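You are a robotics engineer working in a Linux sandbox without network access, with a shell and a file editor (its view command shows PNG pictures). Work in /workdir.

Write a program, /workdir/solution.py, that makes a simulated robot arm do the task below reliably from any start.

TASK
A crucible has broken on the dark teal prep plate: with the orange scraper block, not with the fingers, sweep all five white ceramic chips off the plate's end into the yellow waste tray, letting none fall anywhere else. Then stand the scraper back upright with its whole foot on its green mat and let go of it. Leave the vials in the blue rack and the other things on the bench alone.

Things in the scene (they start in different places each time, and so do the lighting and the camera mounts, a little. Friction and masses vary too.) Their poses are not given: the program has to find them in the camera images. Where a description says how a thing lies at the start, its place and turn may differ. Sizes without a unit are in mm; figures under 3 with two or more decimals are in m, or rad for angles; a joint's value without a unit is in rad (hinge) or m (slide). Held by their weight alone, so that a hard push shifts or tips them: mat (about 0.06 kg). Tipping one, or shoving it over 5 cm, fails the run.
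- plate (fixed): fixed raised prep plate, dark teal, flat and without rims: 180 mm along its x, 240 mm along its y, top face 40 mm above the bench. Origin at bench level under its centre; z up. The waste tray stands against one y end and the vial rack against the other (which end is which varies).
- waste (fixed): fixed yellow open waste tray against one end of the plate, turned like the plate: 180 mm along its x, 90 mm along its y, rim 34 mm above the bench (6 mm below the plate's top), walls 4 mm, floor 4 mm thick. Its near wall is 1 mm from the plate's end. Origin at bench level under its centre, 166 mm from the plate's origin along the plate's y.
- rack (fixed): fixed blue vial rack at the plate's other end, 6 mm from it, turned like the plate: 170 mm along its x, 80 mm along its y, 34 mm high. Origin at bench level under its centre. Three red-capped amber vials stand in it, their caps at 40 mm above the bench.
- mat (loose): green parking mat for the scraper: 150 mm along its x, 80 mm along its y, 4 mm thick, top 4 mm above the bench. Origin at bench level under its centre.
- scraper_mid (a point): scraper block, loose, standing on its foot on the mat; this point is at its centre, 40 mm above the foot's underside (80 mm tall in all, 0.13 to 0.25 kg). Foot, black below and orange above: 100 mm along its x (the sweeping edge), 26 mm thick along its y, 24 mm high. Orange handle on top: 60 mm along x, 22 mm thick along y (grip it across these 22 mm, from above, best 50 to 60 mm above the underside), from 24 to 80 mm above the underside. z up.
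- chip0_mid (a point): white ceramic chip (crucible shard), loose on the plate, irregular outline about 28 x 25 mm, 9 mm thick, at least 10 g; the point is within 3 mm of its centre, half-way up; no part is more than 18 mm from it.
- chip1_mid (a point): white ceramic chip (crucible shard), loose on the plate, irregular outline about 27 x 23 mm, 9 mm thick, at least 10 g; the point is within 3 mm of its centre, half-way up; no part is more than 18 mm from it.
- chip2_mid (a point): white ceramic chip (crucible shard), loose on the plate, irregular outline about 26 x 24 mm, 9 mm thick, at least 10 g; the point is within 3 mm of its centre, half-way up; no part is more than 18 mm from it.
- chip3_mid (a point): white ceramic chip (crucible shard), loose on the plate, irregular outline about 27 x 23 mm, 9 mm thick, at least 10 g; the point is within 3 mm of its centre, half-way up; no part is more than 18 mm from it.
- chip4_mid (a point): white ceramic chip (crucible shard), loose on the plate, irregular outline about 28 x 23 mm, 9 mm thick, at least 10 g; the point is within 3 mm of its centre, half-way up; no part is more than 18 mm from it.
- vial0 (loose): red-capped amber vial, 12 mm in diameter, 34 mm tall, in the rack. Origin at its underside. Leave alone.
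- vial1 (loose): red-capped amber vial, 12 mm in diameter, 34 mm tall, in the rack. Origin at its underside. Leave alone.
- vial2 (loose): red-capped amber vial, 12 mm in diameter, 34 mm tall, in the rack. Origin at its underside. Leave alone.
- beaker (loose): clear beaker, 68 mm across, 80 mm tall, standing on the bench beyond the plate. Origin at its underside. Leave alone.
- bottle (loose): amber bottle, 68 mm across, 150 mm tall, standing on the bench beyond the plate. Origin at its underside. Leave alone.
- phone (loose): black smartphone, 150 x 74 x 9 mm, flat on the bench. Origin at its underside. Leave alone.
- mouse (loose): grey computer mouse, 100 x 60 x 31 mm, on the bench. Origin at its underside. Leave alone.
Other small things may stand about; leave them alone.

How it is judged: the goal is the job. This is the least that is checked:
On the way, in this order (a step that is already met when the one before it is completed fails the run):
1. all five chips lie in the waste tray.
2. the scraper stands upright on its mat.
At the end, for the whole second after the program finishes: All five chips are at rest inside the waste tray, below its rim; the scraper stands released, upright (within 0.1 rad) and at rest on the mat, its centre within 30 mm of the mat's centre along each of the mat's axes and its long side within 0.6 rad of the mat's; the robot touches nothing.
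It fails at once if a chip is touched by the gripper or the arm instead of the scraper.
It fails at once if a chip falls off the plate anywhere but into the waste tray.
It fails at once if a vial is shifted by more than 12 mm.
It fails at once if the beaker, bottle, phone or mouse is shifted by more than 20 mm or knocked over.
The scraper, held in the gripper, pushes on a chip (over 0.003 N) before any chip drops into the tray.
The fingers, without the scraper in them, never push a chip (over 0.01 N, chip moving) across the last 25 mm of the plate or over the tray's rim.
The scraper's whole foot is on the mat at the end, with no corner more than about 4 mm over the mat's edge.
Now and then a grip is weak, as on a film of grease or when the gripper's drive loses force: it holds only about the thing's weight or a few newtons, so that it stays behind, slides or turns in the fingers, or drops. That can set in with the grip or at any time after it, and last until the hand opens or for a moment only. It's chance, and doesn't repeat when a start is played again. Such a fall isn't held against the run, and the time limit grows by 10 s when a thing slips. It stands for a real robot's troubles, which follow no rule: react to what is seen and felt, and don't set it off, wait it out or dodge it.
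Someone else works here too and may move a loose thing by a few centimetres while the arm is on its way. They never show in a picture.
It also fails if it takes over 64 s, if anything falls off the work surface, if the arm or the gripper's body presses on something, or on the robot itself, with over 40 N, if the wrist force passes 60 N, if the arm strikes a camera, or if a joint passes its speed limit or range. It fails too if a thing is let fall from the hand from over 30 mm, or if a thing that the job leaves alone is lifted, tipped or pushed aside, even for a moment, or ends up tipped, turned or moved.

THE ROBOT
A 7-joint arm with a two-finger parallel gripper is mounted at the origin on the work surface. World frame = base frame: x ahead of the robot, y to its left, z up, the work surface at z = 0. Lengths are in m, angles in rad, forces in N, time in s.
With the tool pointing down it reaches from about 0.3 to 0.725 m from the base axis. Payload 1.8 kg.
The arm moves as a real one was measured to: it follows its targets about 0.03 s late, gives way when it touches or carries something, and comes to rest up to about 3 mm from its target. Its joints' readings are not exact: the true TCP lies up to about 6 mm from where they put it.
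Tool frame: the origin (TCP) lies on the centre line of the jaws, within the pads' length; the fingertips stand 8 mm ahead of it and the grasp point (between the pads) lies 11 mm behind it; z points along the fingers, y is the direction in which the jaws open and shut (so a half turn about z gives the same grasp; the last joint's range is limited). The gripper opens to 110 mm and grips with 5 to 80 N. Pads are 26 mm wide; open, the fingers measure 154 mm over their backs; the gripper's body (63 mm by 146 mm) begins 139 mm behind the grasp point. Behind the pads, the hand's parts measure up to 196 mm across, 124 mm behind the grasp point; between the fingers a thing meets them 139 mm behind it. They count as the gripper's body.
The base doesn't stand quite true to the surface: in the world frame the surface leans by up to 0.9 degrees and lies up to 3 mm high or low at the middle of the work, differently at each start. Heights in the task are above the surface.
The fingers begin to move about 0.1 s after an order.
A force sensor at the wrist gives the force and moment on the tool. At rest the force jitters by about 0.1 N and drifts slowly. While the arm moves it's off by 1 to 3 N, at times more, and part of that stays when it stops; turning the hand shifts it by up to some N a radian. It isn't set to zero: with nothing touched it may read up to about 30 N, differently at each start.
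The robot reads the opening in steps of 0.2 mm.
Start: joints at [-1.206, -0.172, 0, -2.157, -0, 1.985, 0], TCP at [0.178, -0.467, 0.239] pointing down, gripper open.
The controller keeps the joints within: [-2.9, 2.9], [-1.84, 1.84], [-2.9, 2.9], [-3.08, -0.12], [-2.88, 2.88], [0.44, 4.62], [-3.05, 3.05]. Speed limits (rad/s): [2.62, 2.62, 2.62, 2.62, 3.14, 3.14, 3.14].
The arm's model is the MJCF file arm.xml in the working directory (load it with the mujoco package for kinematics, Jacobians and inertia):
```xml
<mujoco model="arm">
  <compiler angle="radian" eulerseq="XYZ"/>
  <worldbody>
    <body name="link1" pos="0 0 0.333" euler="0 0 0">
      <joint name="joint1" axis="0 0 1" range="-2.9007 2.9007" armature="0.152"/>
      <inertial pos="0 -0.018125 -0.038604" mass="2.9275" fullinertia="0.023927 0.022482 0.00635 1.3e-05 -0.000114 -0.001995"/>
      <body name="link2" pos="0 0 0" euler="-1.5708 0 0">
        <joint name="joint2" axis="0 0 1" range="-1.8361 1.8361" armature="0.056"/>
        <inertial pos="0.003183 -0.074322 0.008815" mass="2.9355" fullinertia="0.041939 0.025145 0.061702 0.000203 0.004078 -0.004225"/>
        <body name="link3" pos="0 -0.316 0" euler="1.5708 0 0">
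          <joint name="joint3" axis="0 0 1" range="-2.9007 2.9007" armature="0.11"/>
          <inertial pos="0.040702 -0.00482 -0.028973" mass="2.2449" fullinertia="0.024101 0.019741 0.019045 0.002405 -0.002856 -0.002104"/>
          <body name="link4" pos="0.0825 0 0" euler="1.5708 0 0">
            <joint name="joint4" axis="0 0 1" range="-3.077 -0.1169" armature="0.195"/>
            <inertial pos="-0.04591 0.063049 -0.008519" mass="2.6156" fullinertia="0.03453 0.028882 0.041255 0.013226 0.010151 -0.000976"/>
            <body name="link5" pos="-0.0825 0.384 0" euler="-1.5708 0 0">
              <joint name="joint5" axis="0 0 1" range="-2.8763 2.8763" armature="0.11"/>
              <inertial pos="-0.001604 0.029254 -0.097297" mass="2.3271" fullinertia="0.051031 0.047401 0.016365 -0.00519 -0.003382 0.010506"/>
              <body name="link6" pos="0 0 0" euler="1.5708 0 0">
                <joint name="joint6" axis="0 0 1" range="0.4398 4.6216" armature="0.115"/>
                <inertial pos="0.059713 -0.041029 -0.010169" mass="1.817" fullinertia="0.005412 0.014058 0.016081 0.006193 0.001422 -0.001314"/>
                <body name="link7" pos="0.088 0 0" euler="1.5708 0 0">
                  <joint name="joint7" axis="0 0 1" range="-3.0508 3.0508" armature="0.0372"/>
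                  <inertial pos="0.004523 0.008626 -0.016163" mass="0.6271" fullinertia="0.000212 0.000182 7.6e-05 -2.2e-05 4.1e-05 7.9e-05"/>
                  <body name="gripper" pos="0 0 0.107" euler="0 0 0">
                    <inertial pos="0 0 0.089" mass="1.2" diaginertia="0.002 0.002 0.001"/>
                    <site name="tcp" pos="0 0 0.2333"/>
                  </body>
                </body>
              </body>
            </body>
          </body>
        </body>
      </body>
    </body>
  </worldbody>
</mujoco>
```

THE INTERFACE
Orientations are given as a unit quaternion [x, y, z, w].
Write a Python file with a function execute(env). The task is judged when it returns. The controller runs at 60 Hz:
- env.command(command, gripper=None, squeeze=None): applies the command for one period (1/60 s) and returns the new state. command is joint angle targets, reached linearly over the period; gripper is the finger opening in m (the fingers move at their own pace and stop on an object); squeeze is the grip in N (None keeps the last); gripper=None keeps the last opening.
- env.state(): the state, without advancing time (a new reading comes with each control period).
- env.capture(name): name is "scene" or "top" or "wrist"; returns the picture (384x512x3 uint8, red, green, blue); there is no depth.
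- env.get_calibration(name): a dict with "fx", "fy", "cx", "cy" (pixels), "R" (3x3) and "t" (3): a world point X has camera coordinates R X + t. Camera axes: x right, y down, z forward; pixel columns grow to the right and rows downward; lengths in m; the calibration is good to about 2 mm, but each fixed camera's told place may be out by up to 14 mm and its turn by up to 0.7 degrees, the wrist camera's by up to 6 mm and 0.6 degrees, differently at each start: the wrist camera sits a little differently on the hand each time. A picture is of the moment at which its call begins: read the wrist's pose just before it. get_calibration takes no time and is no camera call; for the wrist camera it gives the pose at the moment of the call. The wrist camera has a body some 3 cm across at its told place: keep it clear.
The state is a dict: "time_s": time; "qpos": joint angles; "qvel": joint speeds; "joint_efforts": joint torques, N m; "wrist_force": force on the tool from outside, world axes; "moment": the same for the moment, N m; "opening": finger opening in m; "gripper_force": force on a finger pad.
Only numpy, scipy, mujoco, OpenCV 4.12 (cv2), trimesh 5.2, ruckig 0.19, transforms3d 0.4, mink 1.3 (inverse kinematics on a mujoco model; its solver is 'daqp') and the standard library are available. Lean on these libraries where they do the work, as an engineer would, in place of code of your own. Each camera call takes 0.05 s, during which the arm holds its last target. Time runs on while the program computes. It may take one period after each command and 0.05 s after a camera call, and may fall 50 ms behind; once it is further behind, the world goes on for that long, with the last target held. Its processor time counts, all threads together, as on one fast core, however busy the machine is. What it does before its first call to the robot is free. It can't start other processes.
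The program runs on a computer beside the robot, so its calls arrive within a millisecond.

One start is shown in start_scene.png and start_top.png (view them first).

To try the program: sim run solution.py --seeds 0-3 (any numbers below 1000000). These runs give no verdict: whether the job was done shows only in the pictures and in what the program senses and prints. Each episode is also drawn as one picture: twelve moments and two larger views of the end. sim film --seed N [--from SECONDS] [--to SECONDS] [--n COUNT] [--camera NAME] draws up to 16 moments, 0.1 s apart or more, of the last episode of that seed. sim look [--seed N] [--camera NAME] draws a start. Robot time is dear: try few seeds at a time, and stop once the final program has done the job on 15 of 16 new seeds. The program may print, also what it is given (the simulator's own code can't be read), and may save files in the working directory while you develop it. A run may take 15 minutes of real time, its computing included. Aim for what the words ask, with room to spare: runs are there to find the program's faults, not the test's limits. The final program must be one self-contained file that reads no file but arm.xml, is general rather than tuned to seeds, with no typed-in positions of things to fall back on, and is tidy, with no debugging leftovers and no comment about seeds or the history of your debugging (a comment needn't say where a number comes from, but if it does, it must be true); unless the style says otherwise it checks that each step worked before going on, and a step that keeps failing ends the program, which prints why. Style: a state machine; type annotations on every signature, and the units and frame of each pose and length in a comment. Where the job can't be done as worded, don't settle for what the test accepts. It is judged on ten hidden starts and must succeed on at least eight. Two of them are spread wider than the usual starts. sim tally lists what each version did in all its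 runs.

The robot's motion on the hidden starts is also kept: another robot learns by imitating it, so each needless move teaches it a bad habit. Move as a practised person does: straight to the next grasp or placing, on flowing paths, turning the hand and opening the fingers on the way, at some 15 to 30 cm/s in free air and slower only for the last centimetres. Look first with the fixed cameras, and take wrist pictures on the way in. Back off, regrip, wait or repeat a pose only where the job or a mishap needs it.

View /workdir/start_scene.png

View /workdir/start_top.png

```bash
cd /workdir; ls -la; sim --help; sim run --help; sim look --help; sim film --help; nproc; python -V
```

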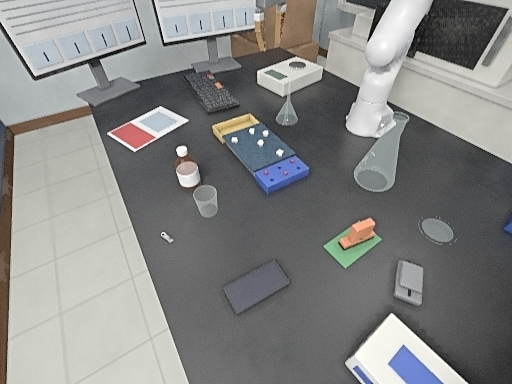

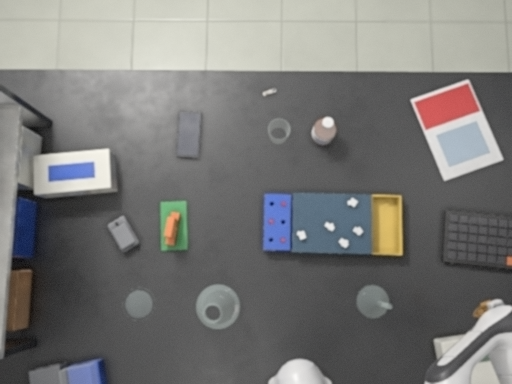

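```text
total 532
drwxr-xr-x  3 agent agent   4096 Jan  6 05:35 .
drwxr-xr-x 23 root  root    4096 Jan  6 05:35 ..
-rw-r--r--  1 agent agent   2515 Jan  1  1970 arm.xml
drwxr-xr-x  2 agent agent   4096 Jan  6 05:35 pics
-rw-r--r--  1 agent agent 292062 Jan  1  1970 start_scene.png
-rw-r--r--  1 agent agent 229701 Jan  1  1970 start_top.png
usage: sim [-h] {run,look,film,tally} ...

positional arguments:
  {run,look,film,tally}

options:
  -h, --help            show this help message and exit
usage: sim run [-h] [--seeds SEEDS] [--film] program

positional arguments:
  program

options:
  -h, --help     show this help message and exit
  --seeds SEEDS
  --film
usage: sim look [-h] [--seed SEED] [--camera CAMERA]

options:
  -h, --help       show this help message and exit
  --seed SEED
  --camera CAMERA
usage: sim film [-h] [--seed SEED] [--from START] [--to STOP] [--n N]
                [--camera CAMERA]

options:
  -h, --help       show this help message and exit
  --seed SEED
  --from START
  --to STOP
  --n N
  --camera CAMERA
4
Python 3.13.15
```

```bash
cd /workdir; for s in 1 2 3; do sim look --seed $s; done; sim look --seed 1 --camera wrist; ls -la pics; sim tally; cat arm.xml | head -5
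```

```text
picture: /workdir/pics/look_1.png
picture: /workdir/pics/look_2.png
picture: /workdir/pics/look_3.png
picture: /workdir/pics/look_4.png
total 1120
drwxr-xr-x 2 agent agent   4096 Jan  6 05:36 .
drwxr-xr-x 3 agent agent   4096 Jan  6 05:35 ..
-rw-r--r-- 1 agent agent 289059 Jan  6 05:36 look_1.png
-rw-r--r-- 1 agent agent 291273 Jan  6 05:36 look_2.png
-rw-r--r-- 1 agent agent 301930 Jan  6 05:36 look_3.png
-rw-r--r-- 1 agent agent 247194 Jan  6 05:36 look_4.png
no runs yet
<mujoco model="arm">
  <compiler angle="radian" eulerseq="XYZ"/>
  <worldbody>
    <body name="link1" pos="0 0 0.333" euler="0 0 0">
      <joint name="joint1" axis="0 0 1" range="-2.9007 2.9007" armature="0.152"/>
```

```bash
cd /workdir; mkdir -p data; cat > probe.py <<'E'
import pickle, glob, numpy as np
def execute(env):
    d={}
    for n in ("scene","top","wrist"):
        d[n]=(env.capture(n),env.get_calibration(n))
    d['state']=env.state()
    k=len(glob.glob('/workdir/data/p_*.pkl'))
    pickle.dump(d,open(f'/workdir/data/p_{k:03d}.pkl','wb'))
    if k<2:
        np.set_printoptions(precision=4,suppress=True)
        for n in ("scene","top","wrist"):
            c=d[n][1];print(n,c,-np.array(c['R']).T@np.array(c['t']))
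        print(d['state'])
E
time sim run probe.py --seeds 0-11; ls data pics
```

View /workdir/pics/look_4.png

```text
seed 0: ran (1.45 s)
  peaks (forces smoothed over 0.04 s; joint_speed as a share of its limit): {'wrist_N': 0.05, 'joint_speed': 0.0}
seed 1: ran (1.45 s)
  peaks (forces smoothed over 0.04 s; joint_speed as a share of its limit): {'wrist_N': 0.05, 'joint_speed': 0.0}
  printed:
    scene {'fx': 258.7858606643939, 'fy': 258.7858606643939, 'cx': 255.518743369197, 'cy': 190.07038347537994, 'R': array([[-0.818 ,  0.575 ,  0.016 ],
           [ 0.4151,  0.6093, -0.6756],
           [-0.3982, -0.546 , -0.7371]]), 't': array([ 0.4069, -0.3025,  1.0853])} [0.8906 0.5429 0.5891]
    top {'fx': 523.5700730713493, 'fy': 523.5700730713493, 'cx': 255.72949018970215, 'cy': 188.3948602989123, 'R': array([[-0.0197, -0.9998, -0.0099],
           [-0.9851,  0.0211, -0.1705],
           [ 0.1707,  0.0063, -0.9853]]), 't': array([0.1523, 0.5889, 1.5641])} [0.3162 0.1299 1.643 ]
    wrist {'fx': 296.5442662353464, 'fy': 296.5442662353464, 'cx': 258.9638500788073, 'cy': 190.03077039164398, 'R': array([[-0.9341, -0.3571, -0.0011],
           [-0.3479,  0.9092,  0.2287],
           [-0.0806,  0.2141, -0.9735]]), 't': array([-0.0118,  0.4569,  0.5713])} [ 0.194  -0.542   0.4516]
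    {'time_s': 0.15, 'qpos': array([-1.206 , -0.172 ,  0.    , -2.159 , -0.0001,  1.9859,  0.    ]), 'qvel': array([-0.0018,  0.0001,  0.001 ,  0.0034, -0.0016,  0.0036,  0.0004]), 'joint_efforts': array([  0.3369, -27.1575,   0.2504,  26.0333,   0.7444,   2.8521,
             0.0873]), 'wrist_force': array([  1.7942, -10.2676,  -4.7212]), 'moment': array([0.0137, 0.0032, 0.0038]), 'gripper_force': 0.0, 'opening': 0.110445}
seed 2: ran (1.45 s)
  peaks (forces smoothed over 0.04 s; joint_speed as a share of its limit): {'wrist_N': 0.04, 'joint_speed': 0.0}
  printed:
    scene {'fx': 258.7858606643939, 'fy': 258.7858606643939, 'cx': 255.518743369197, 'cy': 190.07038347537994, 'R': array([[-0.8317,  0.5551, -0.0106],
           [ 0.415 ,  0.6088, -0.6761],
           [-0.3689, -0.5667, -0.7368]]), 't': array([ 0.4334, -0.2954,  1.109 ])} [0.8922 0.5677 0.6219]
    top {'fx': 523.5700730713493, 'fy': 523.5700730713493, 'cx': 255.72949018970215, 'cy': 188.3948602989123, 'R': array([[ 0.0131, -0.9999,  0.0082],
           [-0.9823, -0.0144, -0.1866],
           [ 0.1867, -0.0056, -0.9824]]), 't': array([0.1069, 0.6146, 1.5663])} [0.3099 0.1245 1.6526]
    wrist {'fx': 296.5442662353464, 'fy': 296.5442662353464, 'cx': 258.9638500788073, 'cy': 190.03077039164398, 'R': array([[-0.9341, -0.3571, -0.0011],
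           [-0.3479,  0.9092,  0.2287],
           [-0.0807,  0.214 , -0.9735]]), 't': array([-0.0118,  0.4569,  0.5713])} [ 0.194  -0.542   0.4516]
    {'time_s': 0.15, 'qpos': array([-1.206 , -0.172 ,  0.    , -2.159 , -0.0001,  1.9859, -0.    ]), 'qvel': array([-0.0005,  0.0007,  0.0013,  0.0003,  0.0002, -0.001 ,  0.0008]), 'joint_efforts': array([ -0.1539, -27.0393,  -0.3408,  26.0318,   0.7276,   2.8686,
             0.1297]), 'wrist_force': array([ -0.486 ,  -3.9831, -15.5939]), 'moment': array([ 0.1049, -0.2204,  0.0655]), 'gripper_force': 0.0, 'opening': 0.110445}
seed 3: ran (1.45 s)
  peaks (forces smoothed over 0.04 s; joint_speed as a share of its limit): {'wrist_N': 0.04, 'joint_speed': 0.0}
seed 4: ran (1.45 s)
  peaks (forces smoothed over 0.04 s; joint_speed as a share of its limit): {'wrist_N': 0.05, 'joint_speed': 0.0}
seed 5: ran (1.45 s)
  peaks (forces smoothed over 0.04 s; joint_speed as a share of its limit): {'wrist_N': 0.04, 'joint_speed': 0.0}
seed 6: ran (1.45 s)
  peaks (forces smoothed over 0.04 s; joint_speed as a share of its limit): {'wrist_N': 0.04, 'joint_speed': 0.0}
seed 7: ran (1.45 s)
  peaks (forces smoothed over 0.04 s; joint_speed as a share of its limit): {'wrist_N': 0.04, 'joint_speed': 0.0}
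seed 8: ran (1.45 s)
  peaks (forces smoothed over 0.04 s; joint_speed as a share of its limit): {'wrist_N': 0.04, 'joint_speed': 0.0}
seed 9: ran (1.45 s)
  peaks (forces smoothed over 0.04 s; joint_speed as a share of its limit): {'wrist_N': 0.04, 'joint_speed': 0.0}
seed 10: ran (1.45 s)
  peaks (forces smoothed over 0.04 s; joint_speed as a share of its limit): {'wrist_N': 0.05, 'joint_speed': 0.0}
seed 11: ran (1.45 s)
  peaks (forces smoothed over 0.04 s; joint_speed as a share of its limit): {'wrist_N': 0.04, 'joint_speed': 0.0}
12 run
data:
p_000.pkl
p_001.pkl
p_002.pkl
p_003.pkl
p_004.pkl
p_005.pkl
p_006.pkl
p_007.pkl
p_008.pkl
p_009.pkl
p_010.pkl
p_011.pkl

pics:
look_1.png
look_2.png
look_3.png
look_4.png

real	0m18.750s
user	0m0.027s
sys	0m0.008s
```

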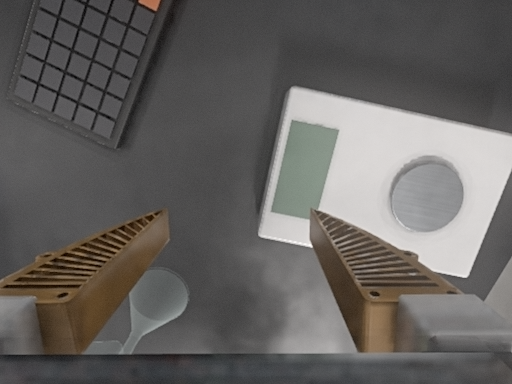

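```bash
cd /workdir; cat > mont.py <<'E'
import pickle,glob,cv2,numpy as np
fs=sorted(glob.glob('data/p_*.pkl'))
for cam in ('top','scene'):
    ims=[pickle.load(open(f,'rb'))[cam][0][...,::-1] for f in fs[:12]]
    cv2.imwrite(f'pics/m_{cam}.png',np.vstack([np.hstack(ims[i:i+3]) for i in range(0,12,3)]))
E
python mont.py
```

View /workdir/pics/m_top.png

View /workdir/pics/m_scene.png

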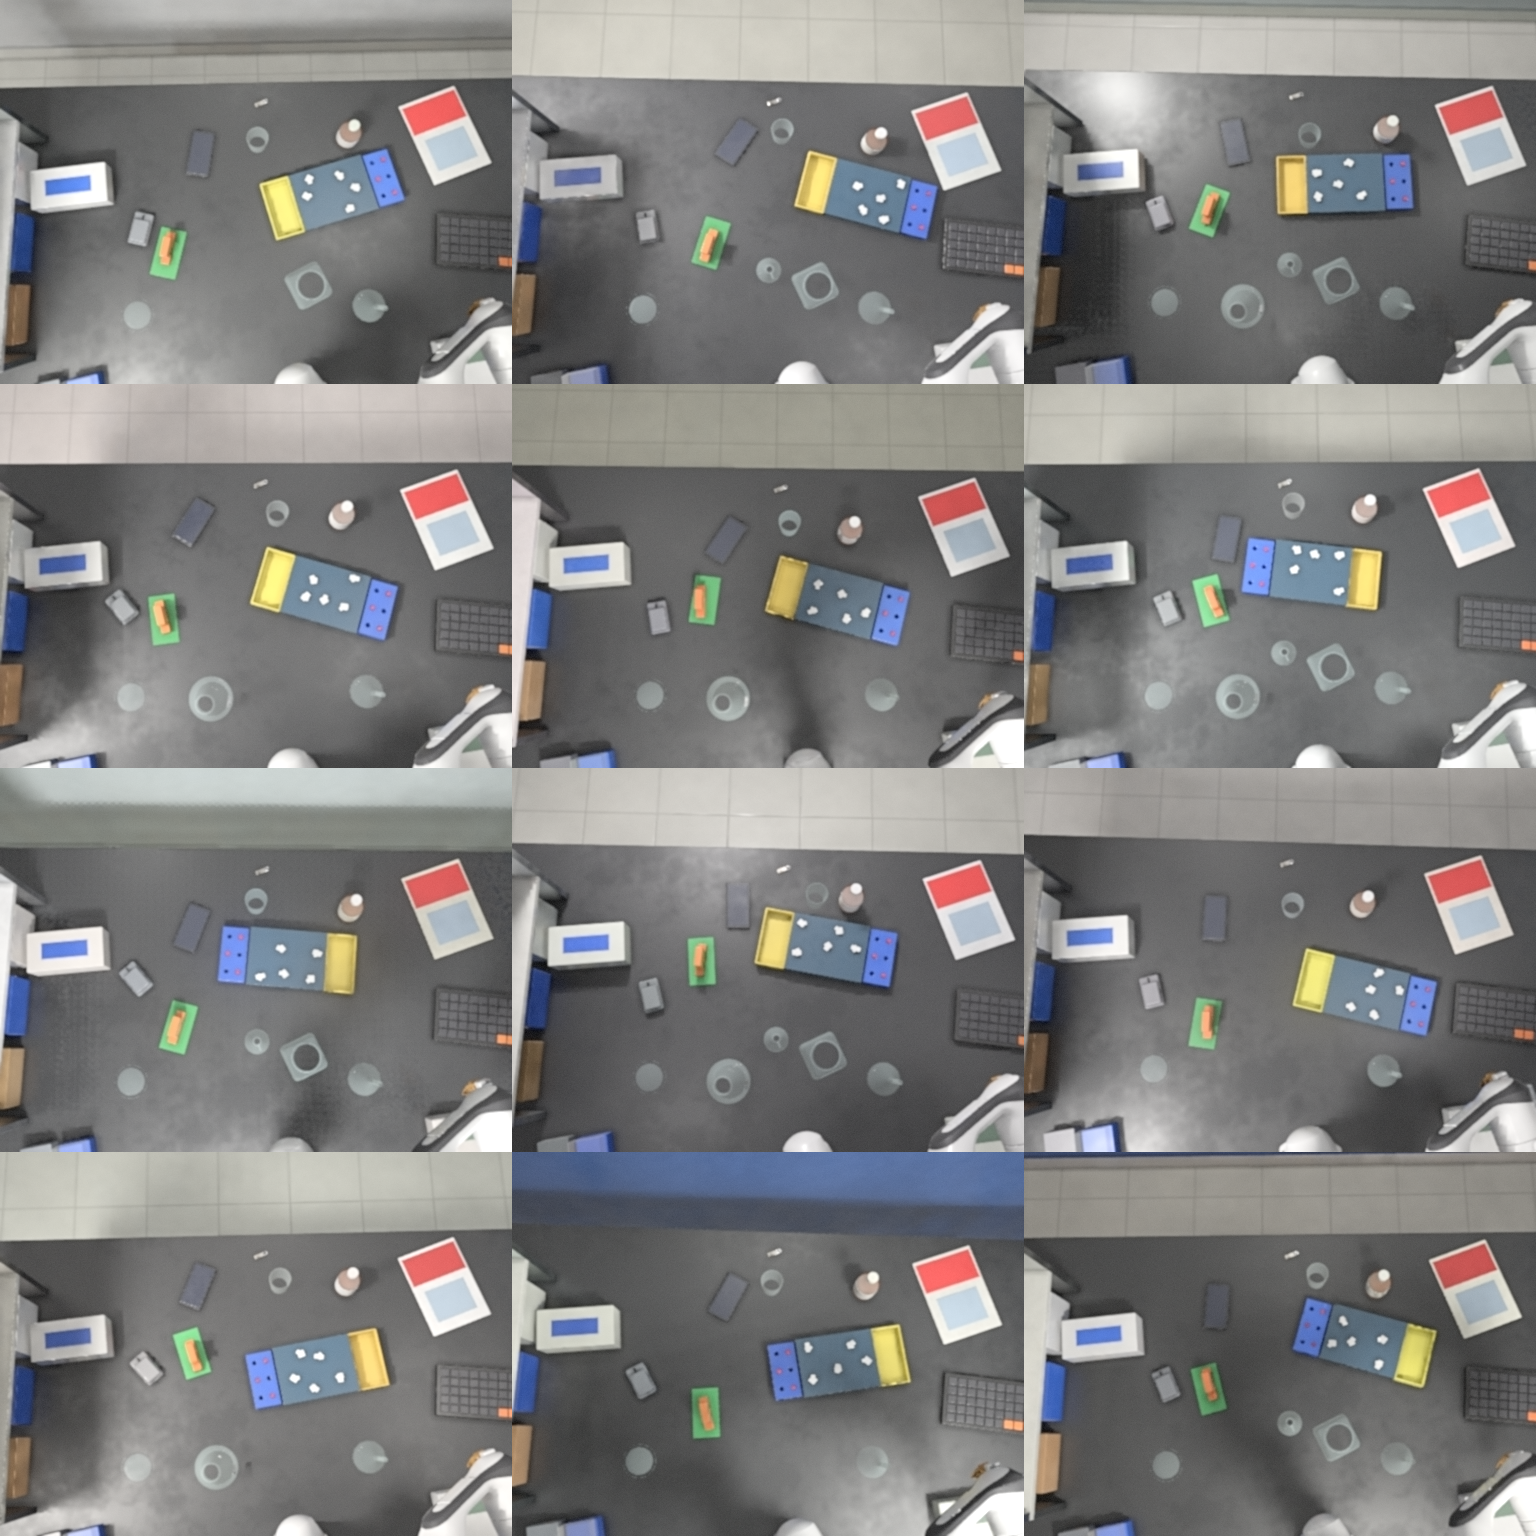

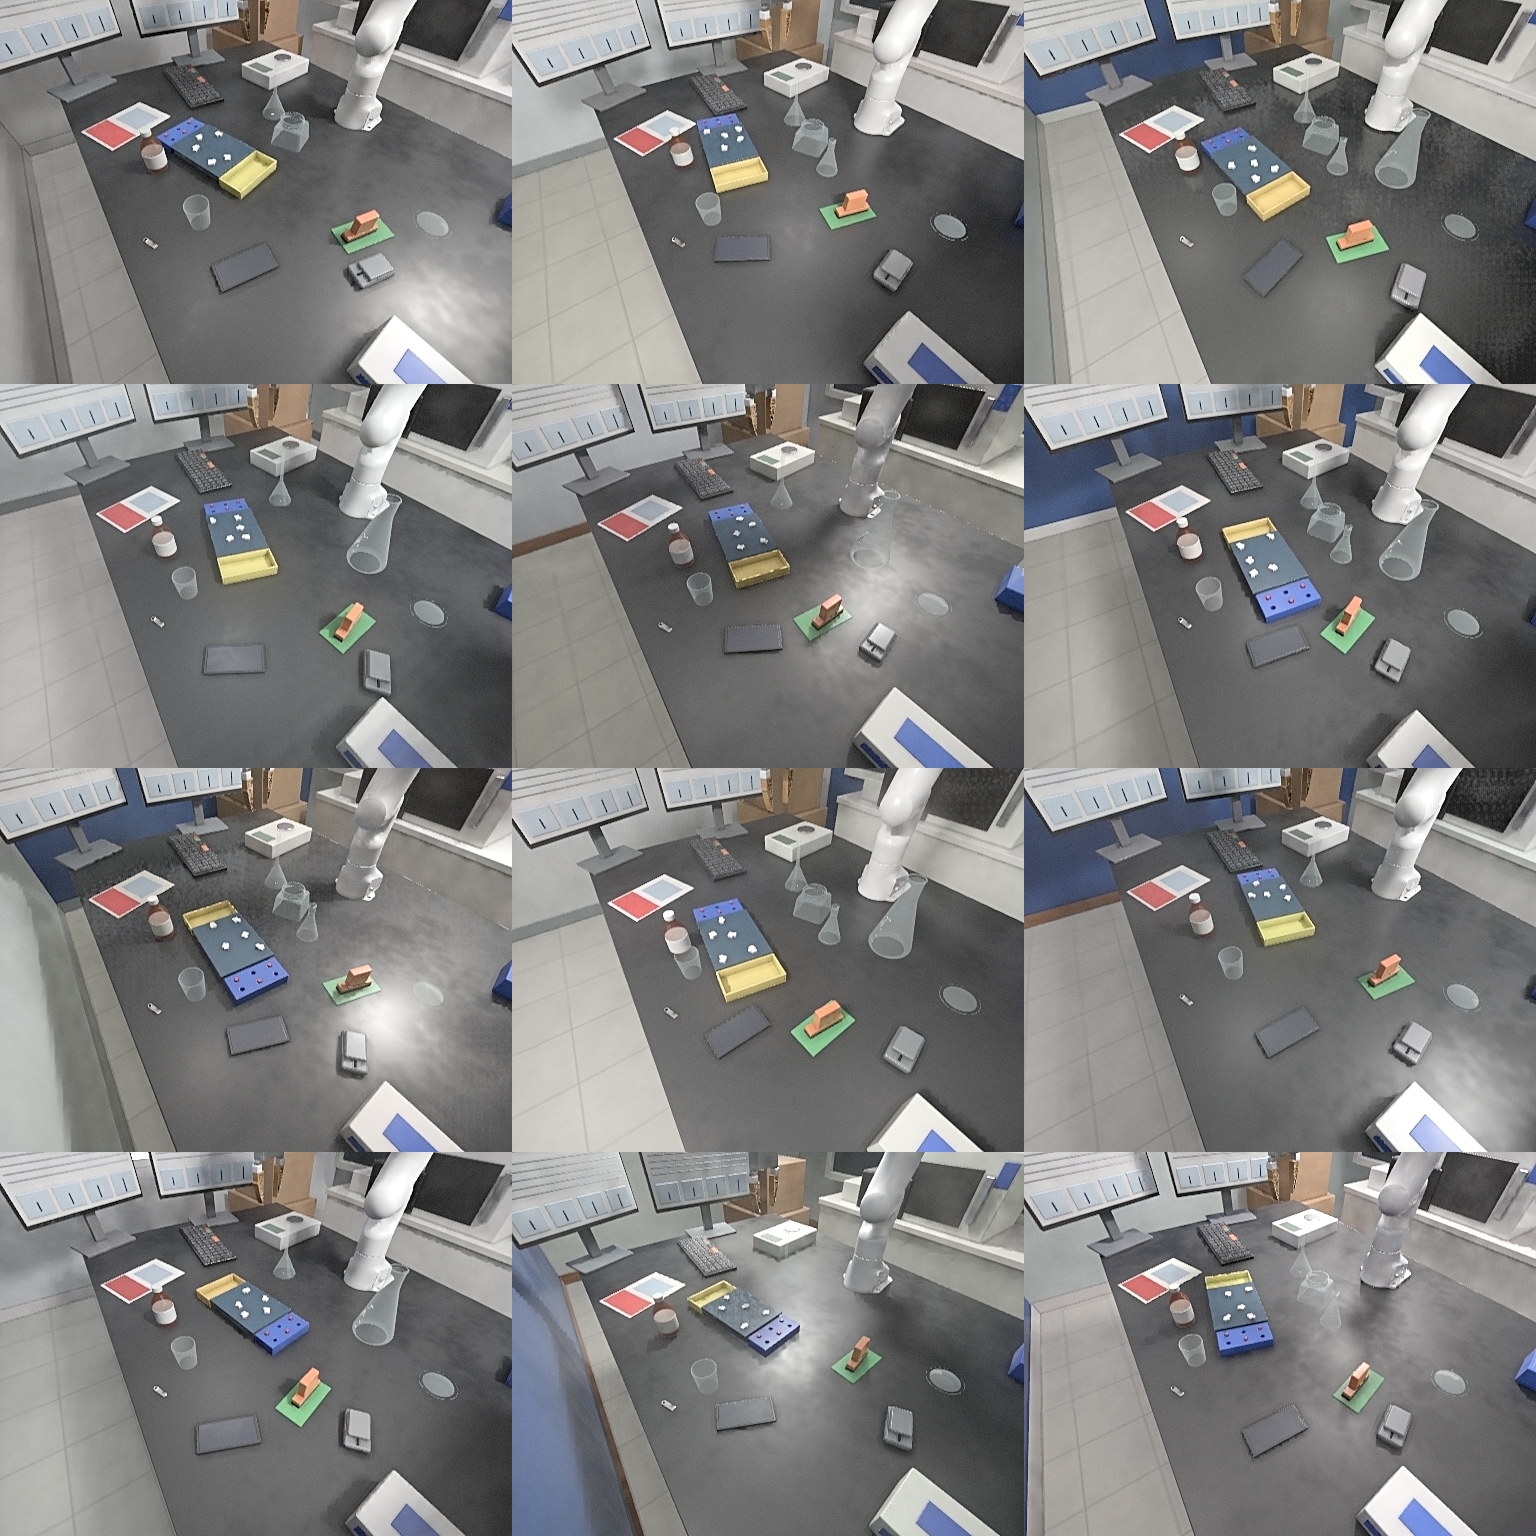

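```bash
cd /workdir; cat > a1.py <<'E'
import pickle,glob,cv2,numpy as np,mujoco
np.set_printoptions(precision=4,suppress=True,linewidth=160)
fs=sorted(glob.glob('data/p_*.pkl'));D=[pickle.load(open(f,'rb')) for f in fs]
m=mujoco.MjModel.from_xml_path('arm.xml');d=mujoco.MjData(m)
for k in (0,1,5):
  d.qpos[:]=D[k]['state']['qpos'];mujoco.mj_kinematics(m,d)
  Rt=d.site_xmat[0].reshape(3,3);p=d.site_xpos[0]
  c=D[k]['wrist'][1]
  print(Rt.T@(-c['R'].T@c['t']-p));print(Rt.T@c['R'].T)
print(Rt)
ims=[x['wrist'][0][...,::-1] for x in D]
cv2.imwrite('pics/m_w.png',np.vstack([np.hstack([cv2.resize(j[170:384],None,fx=1,fy=1) for j in ims[i:i+3]]) for i in range(0,12,3)]))
cv2.imwrite('pics/z.png',np.vstack([np.hstack([cv2.resize(j[190:270,110:370],None,fx=3,fy=3,interpolation=cv2.INTER_CUBIC) for j in ims[i:i+2]]) for i in range(0,12,2)]))
E
python a1.py
```

View /workdir/pics/z.png

```text
[ 0.0759  0.0121 -0.2134]
[[ 0.0003 -0.9737 -0.2277]
 [ 1.      0.0006 -0.0011]
 [ 0.0012 -0.2277  0.9737]]
[ 0.0759  0.0121 -0.2134]
[[ 0.0003 -0.9737 -0.2277]
 [ 1.      0.0006 -0.0011]
 [ 0.0012 -0.2277  0.9737]]
[ 0.0759  0.0121 -0.2134]
[[ 0.0003 -0.9737 -0.2277]
 [ 1.      0.0006 -0.0011]
 [ 0.0012 -0.2277  0.9737]]
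[[ 0.3568 -0.9342 -0.0004]
 [-0.9342 -0.3568  0.001 ]
 [-0.0011  0.0001 -1.    ]]
```

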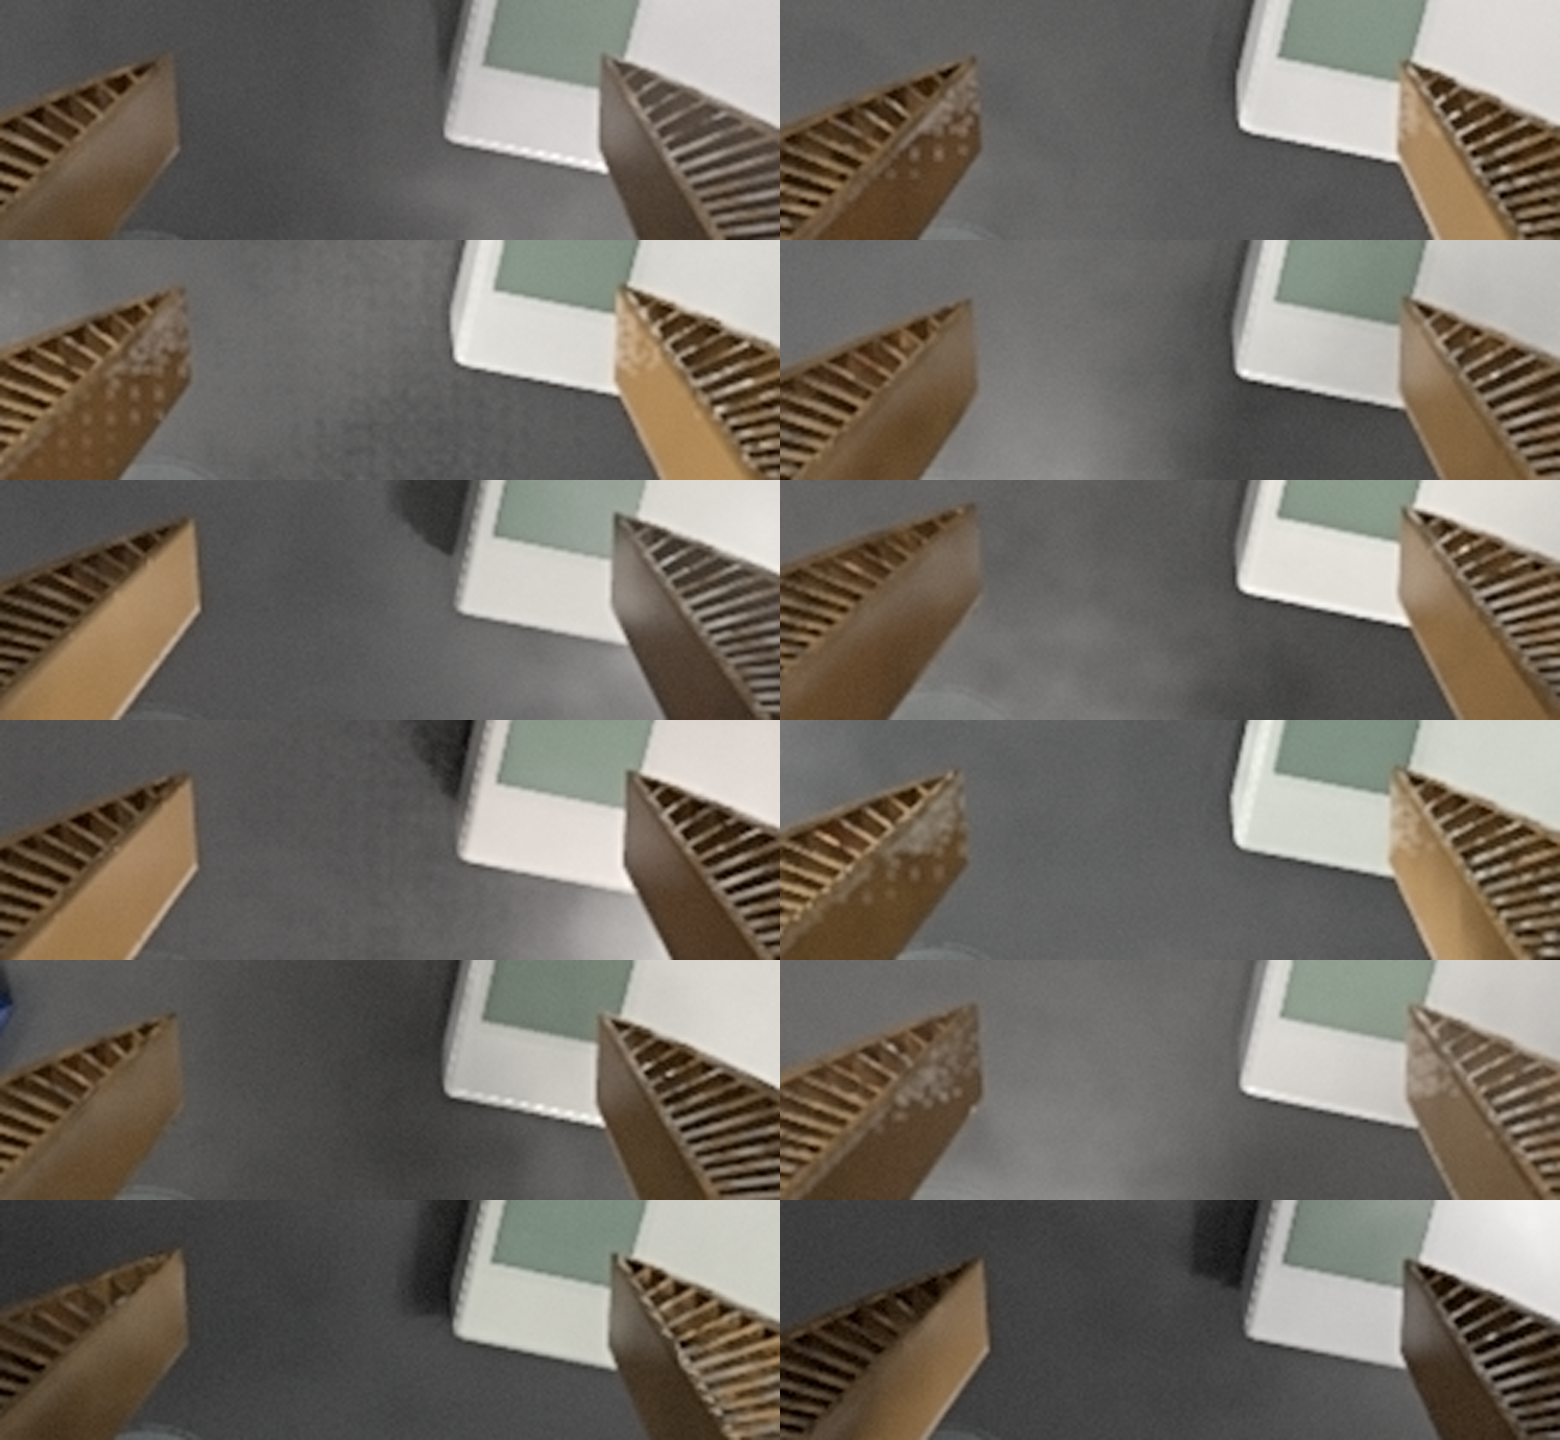

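```bash
cd /workdir; cat > a2.py <<'E'
import pickle,glob,cv2,numpy as np
np.set_printoptions(precision=3,suppress=True,linewidth=160)
def back(c,uv,z):
    R=c['R'];o=-R.T@c['t'];uv=np.atleast_2d(uv)
    d=np.c_[(uv[:,0]-c['cx'])/c['fx'],(uv[:,1]-c['cy'])/c['fy'],np.ones(len(uv))]@R
    return o+d*((z-o[2])/d[:,2:])
def blobs(im,c,lo,hi,s,z,v=50):
    h=cv2.cvtColor(im,cv2.COLOR_RGB2HSV)
    m=cv2.inRange(h,(lo,s,v),(hi,255,255));m=cv2.morphologyEx(m,cv2.MORPH_CLOSE,np.ones((3,3),np.uint8))
    out=[]
    for k in cv2.findContours(m,cv2.RETR_EXTERNAL,cv2.CHAIN_APPROX_NONE)[0]:
        if cv2.contourArea(k)<60: continue
        P=back(c,k[:,0].astype(float),z)[:,:2]
        (x,y),(w,l),a=cv2.minAreaRect((P*1000).astype(np.float32))
        if w<l:w,l,a=l,w,a+90
        mm=np.zeros(m.shape,np.uint8);cv2.drawContours(mm,[k],0,1,-1)
        if 250<np.hypot(x,y)<800 and x>150: out.append((np.array([x,y,w,l,(a+90)%180-90]),np.percentile(h[(mm>0)&(m>0)],[5,50,95],axis=0).T.astype(int).tolist()))
    return out
if __name__=='__main__':
  for f in sorted(glob.glob('data/p_*.pkl')):
    im,c=pickle.load(open(f,'rb'))['top'];print(f)
    for n,a in dict(yel=(17,38,80,.034),blue=(106,128,100,.034),teal=(88,106,45,.04,30),green=(50,85,60,.004),orange=(4,17,90,.05,110)).items():
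        for b in blobs(im,c,*a):print('  ',n,np.round(b[0]),b[1])
E
python a2.py
```

```text
data/p_000.pkl
   yel [420. 417. 105.  42. -12.] [[17, 23, 36], [80, 104, 136], [107, 180, 237]]
   yel [535.  65. 194.  96.  15.] [[27, 27, 29], [84, 117, 135], [160, 237, 255]]
   blue [ 623. -257.  179.   91.   16.] [[110, 111, 114], [106, 128, 139], [140, 236, 249]]
   teal [ 584. -102.  230.  178.  -74.] [[102, 103, 103], [48, 56, 66], [143, 160, 167]]
   green [405. 418. 154.  88. -14.] [[54, 64, 65], [62, 83, 94], [138, 200, 219]]
   orange [ 354. -602.   40.   27.   89.] [[9, 10, 10], [102, 125, 145], [114, 178, 203]]
   orange [418. 413.  92.  29. -11.] [[12, 14, 17], [111, 123, 142], [164, 243, 255]]
data/p_001.pkl
   yel [438. 296. 105.  37. -17.] [[17, 22, 36], [81, 95, 111], [100, 190, 243]]
   yel [642. -31. 198.  97. -14.] [[23, 23, 26], [87, 125, 142], [132, 235, 255]]
   blue [ 558. -357.  181.   94.  -14.] [[110, 113, 117], [104, 135, 145], [124, 221, 236]]
   teal [ 599. -199.  229.  190.   76.] [[103, 104, 104], [54, 79, 82], [121, 150, 157]]
   green [448. 291. 156.  84. -16.] [[53, 65, 66], [62, 81, 96], [122, 187, 210]]
   orange [ 376. -636.   55.   33.   84.] [[10, 11, 11], [95, 120, 141], [115, 213, 245]]
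   orange [436. 295.  92.  27. -16.] [[12, 14, 17], [105, 119, 132], [155, 247, 255]]
data/p_002.pkl
   yel [518. 346. 102.  39. -15.] [[17, 22, 36], [84, 106, 138], [81, 145, 223]]
   yel [598.  95. 196.  96.   3.] [[21, 22, 22], [85, 129, 152], [129, 223, 249]]
   blue [ 616. -240.  182.   91.    3.] [[110, 112, 114], [104, 126, 137], [113, 194, 205]]
   teal [605. -77. 230. 191. -87.] [[102, 103, 104], [53, 71, 76], [105, 137, 142]]
   green [515. 350. 157.  89. -19.] [[54, 64, 65], [63, 80, 95], [107, 186, 206]]
   orange [517. 345.  91.  30. -15.] [[11, 13, 17], [108, 125, 149], [139, 226, 254]]
data/p_003.pkl
   yel [477. 399. 106.  38.  15.] [[17, 22, 36], [81, 103, 131], [102, 201, 250]]
   yel [590.  62. 198.  96. -17.] [[25, 26, 29], [86, 119, 140], [151, 242, 255]]
   blue [ 492. -259.  178.   90.  -17.] [[111, 112, 114], [103, 120, 131], [145, 235, 245]]
   teal [ 541. -104.  230.  187.   73.] [[103, 103, 104], [50, 63, 71], [143, 158, 165]]
   green [473. 399. 155.  86.   8.] [[53, 64, 65], [62, 82, 94], [126, 195, 217]]
   orange [ 365. -625.   38.   33.   84.] [[10, 11, 11], [95, 119, 141], [115, 207, 244]]
   orange [475. 396.  91.  26.  15.] [[13, 15, 17], [109, 120, 143], [161, 248, 255]]
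data/p_004.pkl
   yel [508. 345. 106.  37.   2.] [[17, 22, 37], [80, 96, 116], [127, 172, 198]]
   yel [555.  77. 197.  97. -15.] [[23, 23, 23], [92, 132, 140], [88, 194, 214]]
   blue [ 473. -244.  173.   86.  -15.] [[110, 112, 114], [103, 123, 131], [129, 220, 236]]
   teal [509. -88. 227. 181.  75.] [[103, 103, 104], [48, 58, 64], [104, 124, 145]]
   green [518. 332. 157.  88.  -7.] [[53, 64, 65], [64, 87, 101], [121, 181, 194]]
   orange [ 347. -620.   30.   30.   86.] [[8, 9, 10], [99, 121, 142], [124, 192, 227]]
   orange [506. 344.  93.  31.  -1.] [[11, 12, 16], [110, 134, 143], [182, 236, 254]]
data/p_005.pkl
   yel [509. 317. 102.  32.  22.] [[16, 21, 35], [81, 94, 116], [116, 197, 243]]
   yel [ 570. -151.  195.   96.   -8.] [[23, 24, 25], [92, 124, 138], [110, 239, 255]]
   blue [616. 178. 179.  90.  -8.] [[110, 111, 114], [104, 126, 136], [154, 250, 255]]
   teal [595.  21. 231. 187.  82.] [[103, 103, 104], [52, 74, 77], [137, 164, 171]]
   green [518. 331. 157.  88.  15.] [[54, 66, 67], [63, 80, 94], [133, 218, 233]]
   orange [ 355. -622.   45.   33.   84.] [[8, 9, 10], [95, 118, 140], [126, 218, 253]]
   orange [508. 316.  92.  23.  22.] [[11, 13, 17], [100, 114, 135], [179, 246, 255]]
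data/p_006.pkl
   yel [390. 347. 105.  40. -15.] [[17, 22, 37], [80, 94, 112], [152, 201, 240]]
   yel [ 594. -162.  199.   96.   -5.] [[23, 24, 24], [90, 119, 132], [112, 211, 237]]
   blue [620. 173. 174.  88.  -4.] [[111, 112, 115], [103, 124, 132], [155, 239, 250]]
   teal [608.  12. 225. 187.  85.] [[103, 104, 105], [48, 64, 72], [141, 157, 167]]
   green [390. 341. 157.  87. -14.] [[54, 65, 66], [63, 82, 95], [143, 201, 220]]
   orange [ 368. -646.   46.   33.   85.] [[10, 11, 11], [95, 118, 140], [114, 210, 248]]
   orange [390. 343.  92.  25. -16.] [[13, 15, 17], [108, 119, 136], [186, 247, 255]]
data/p_007.pkl
   yel [588. 347. 102.  36.  -2.] [[17, 22, 38], [81, 108, 131], [104, 149, 215]]
   yel [662. 119. 194.  92.  -8.] [[24, 24, 25], [84, 117, 140], [144, 228, 247]]
   blue [ 611. -211.  183.   94.   -9.] [[111, 112, 116], [105, 135, 146], [101, 214, 228]]
   teal [639. -49. 225. 193.  81.] [[104, 105, 105], [51, 66, 72], [102, 142, 149]]
   green [590. 346. 156.  87.   5.] [[54, 66, 66], [62, 80, 96], [129, 183, 200]]
   orange [587. 346.  92.  26.  -2.] [[12, 14, 17], [106, 126, 147], [148, 225, 251]]
data/p_008.pkl
   yel [513.  10. 196.  96. -13.] [[27, 28, 28], [85, 119, 135], [129, 226, 247]]
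   blue [ 441. -317.  177.   90.  -12.] [[111, 112, 114], [104, 120, 130], [137, 223, 233]]
   teal [ 476. -158.  225.  179.   78.] [[102, 104, 105], [47, 55, 62], [139, 151, 155]]
   green [372. 344. 149.  79.  -7.] [[53, 64, 65], [61, 74, 82], [117, 192, 204]]
   orange [ 358. -630.   58.   29.   85.] [[8, 9, 10], [99, 124, 145], [117, 175, 202]]
   orange [374. 330.  94.  30.  -1.] [[10, 12, 17], [97, 120, 132], [141, 234, 255]]
data/p_009.pkl
   yel [580. 318. 104.  35.  18.] [[17, 22, 36], [80, 101, 128], [122, 214, 244]]
   yel [ 555. -232.  193.   97.    9.] [[21, 22, 23], [92, 123, 139], [123, 238, 255]]
   blue [500.  99. 172.  84.   9.] [[111, 112, 115], [103, 121, 130], [154, 245, 254]]
   teal [527. -59. 231. 181. -80.] [[103, 103, 104], [50, 68, 72], [149, 163, 169]]
   green [594. 326. 156.  87.  17.] [[53, 63, 65], [63, 83, 96], [143, 216, 234]]
   orange [ 376. -628.   39.   33.   83.] [[9, 10, 10], [93, 113, 134], [131, 224, 255]]
   orange [578. 315.  89.  21.  18.] [[13, 14, 17], [112, 123, 140], [185, 248, 255]]
data/p_010.pkl
   yel [377. 284. 105.  36.  15.] [[17, 24, 37], [86, 98, 117], [124, 157, 188]]
   yel [ 570. -287.  197.   95.   10.] [[26, 26, 27], [88, 124, 153], [121, 217, 244]]
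   blue [514.  45. 175.  92.  10.] [[111, 112, 115], [103, 125, 136], [108, 195, 208]]
   teal [ 542. -114.  231.  185.  -80.] [[102, 103, 104], [50, 66, 71], [110, 124, 135]]
   green [380. 287. 162.  91.   4.] [[55, 65, 66], [64, 90, 106], [93, 159, 178]]
   orange [ 361. -651.   62.   32.   85.] [[11, 11, 13], [92, 112, 135], [152, 238, 255]]
   orange [377. 283.  92.  24.  15.] [[12, 13, 17], [115, 133, 144], [178, 205, 217]]
data/p_011.pkl
   yel [452. 355. 107.  38.  16.] [[17, 24, 37], [86, 102, 120], [90, 126, 161]]
   yel [ 539. -291.  200.   97.  -16.] [[28, 28, 28], [89, 128, 147], [93, 203, 238]]
   blue [630.  31. 183.  92. -16.] [[111, 112, 116], [105, 134, 146], [100, 187, 206]]
   teal [ 588. -125.  229.  185.   74.] [[102, 103, 104], [49, 67, 72], [105, 121, 139]]
   green [441. 360. 159.  90.  15.] [[54, 64, 65], [66, 87, 104], [80, 130, 156]]
   orange [ 350. -624.   32.   24.   -5.] [[9, 9, 10], [96, 122, 144], [129, 222, 254]]
   orange [451. 352.  96.  28.  16.] [[10, 11, 17], [115, 135, 151], [137, 180, 218]]
```

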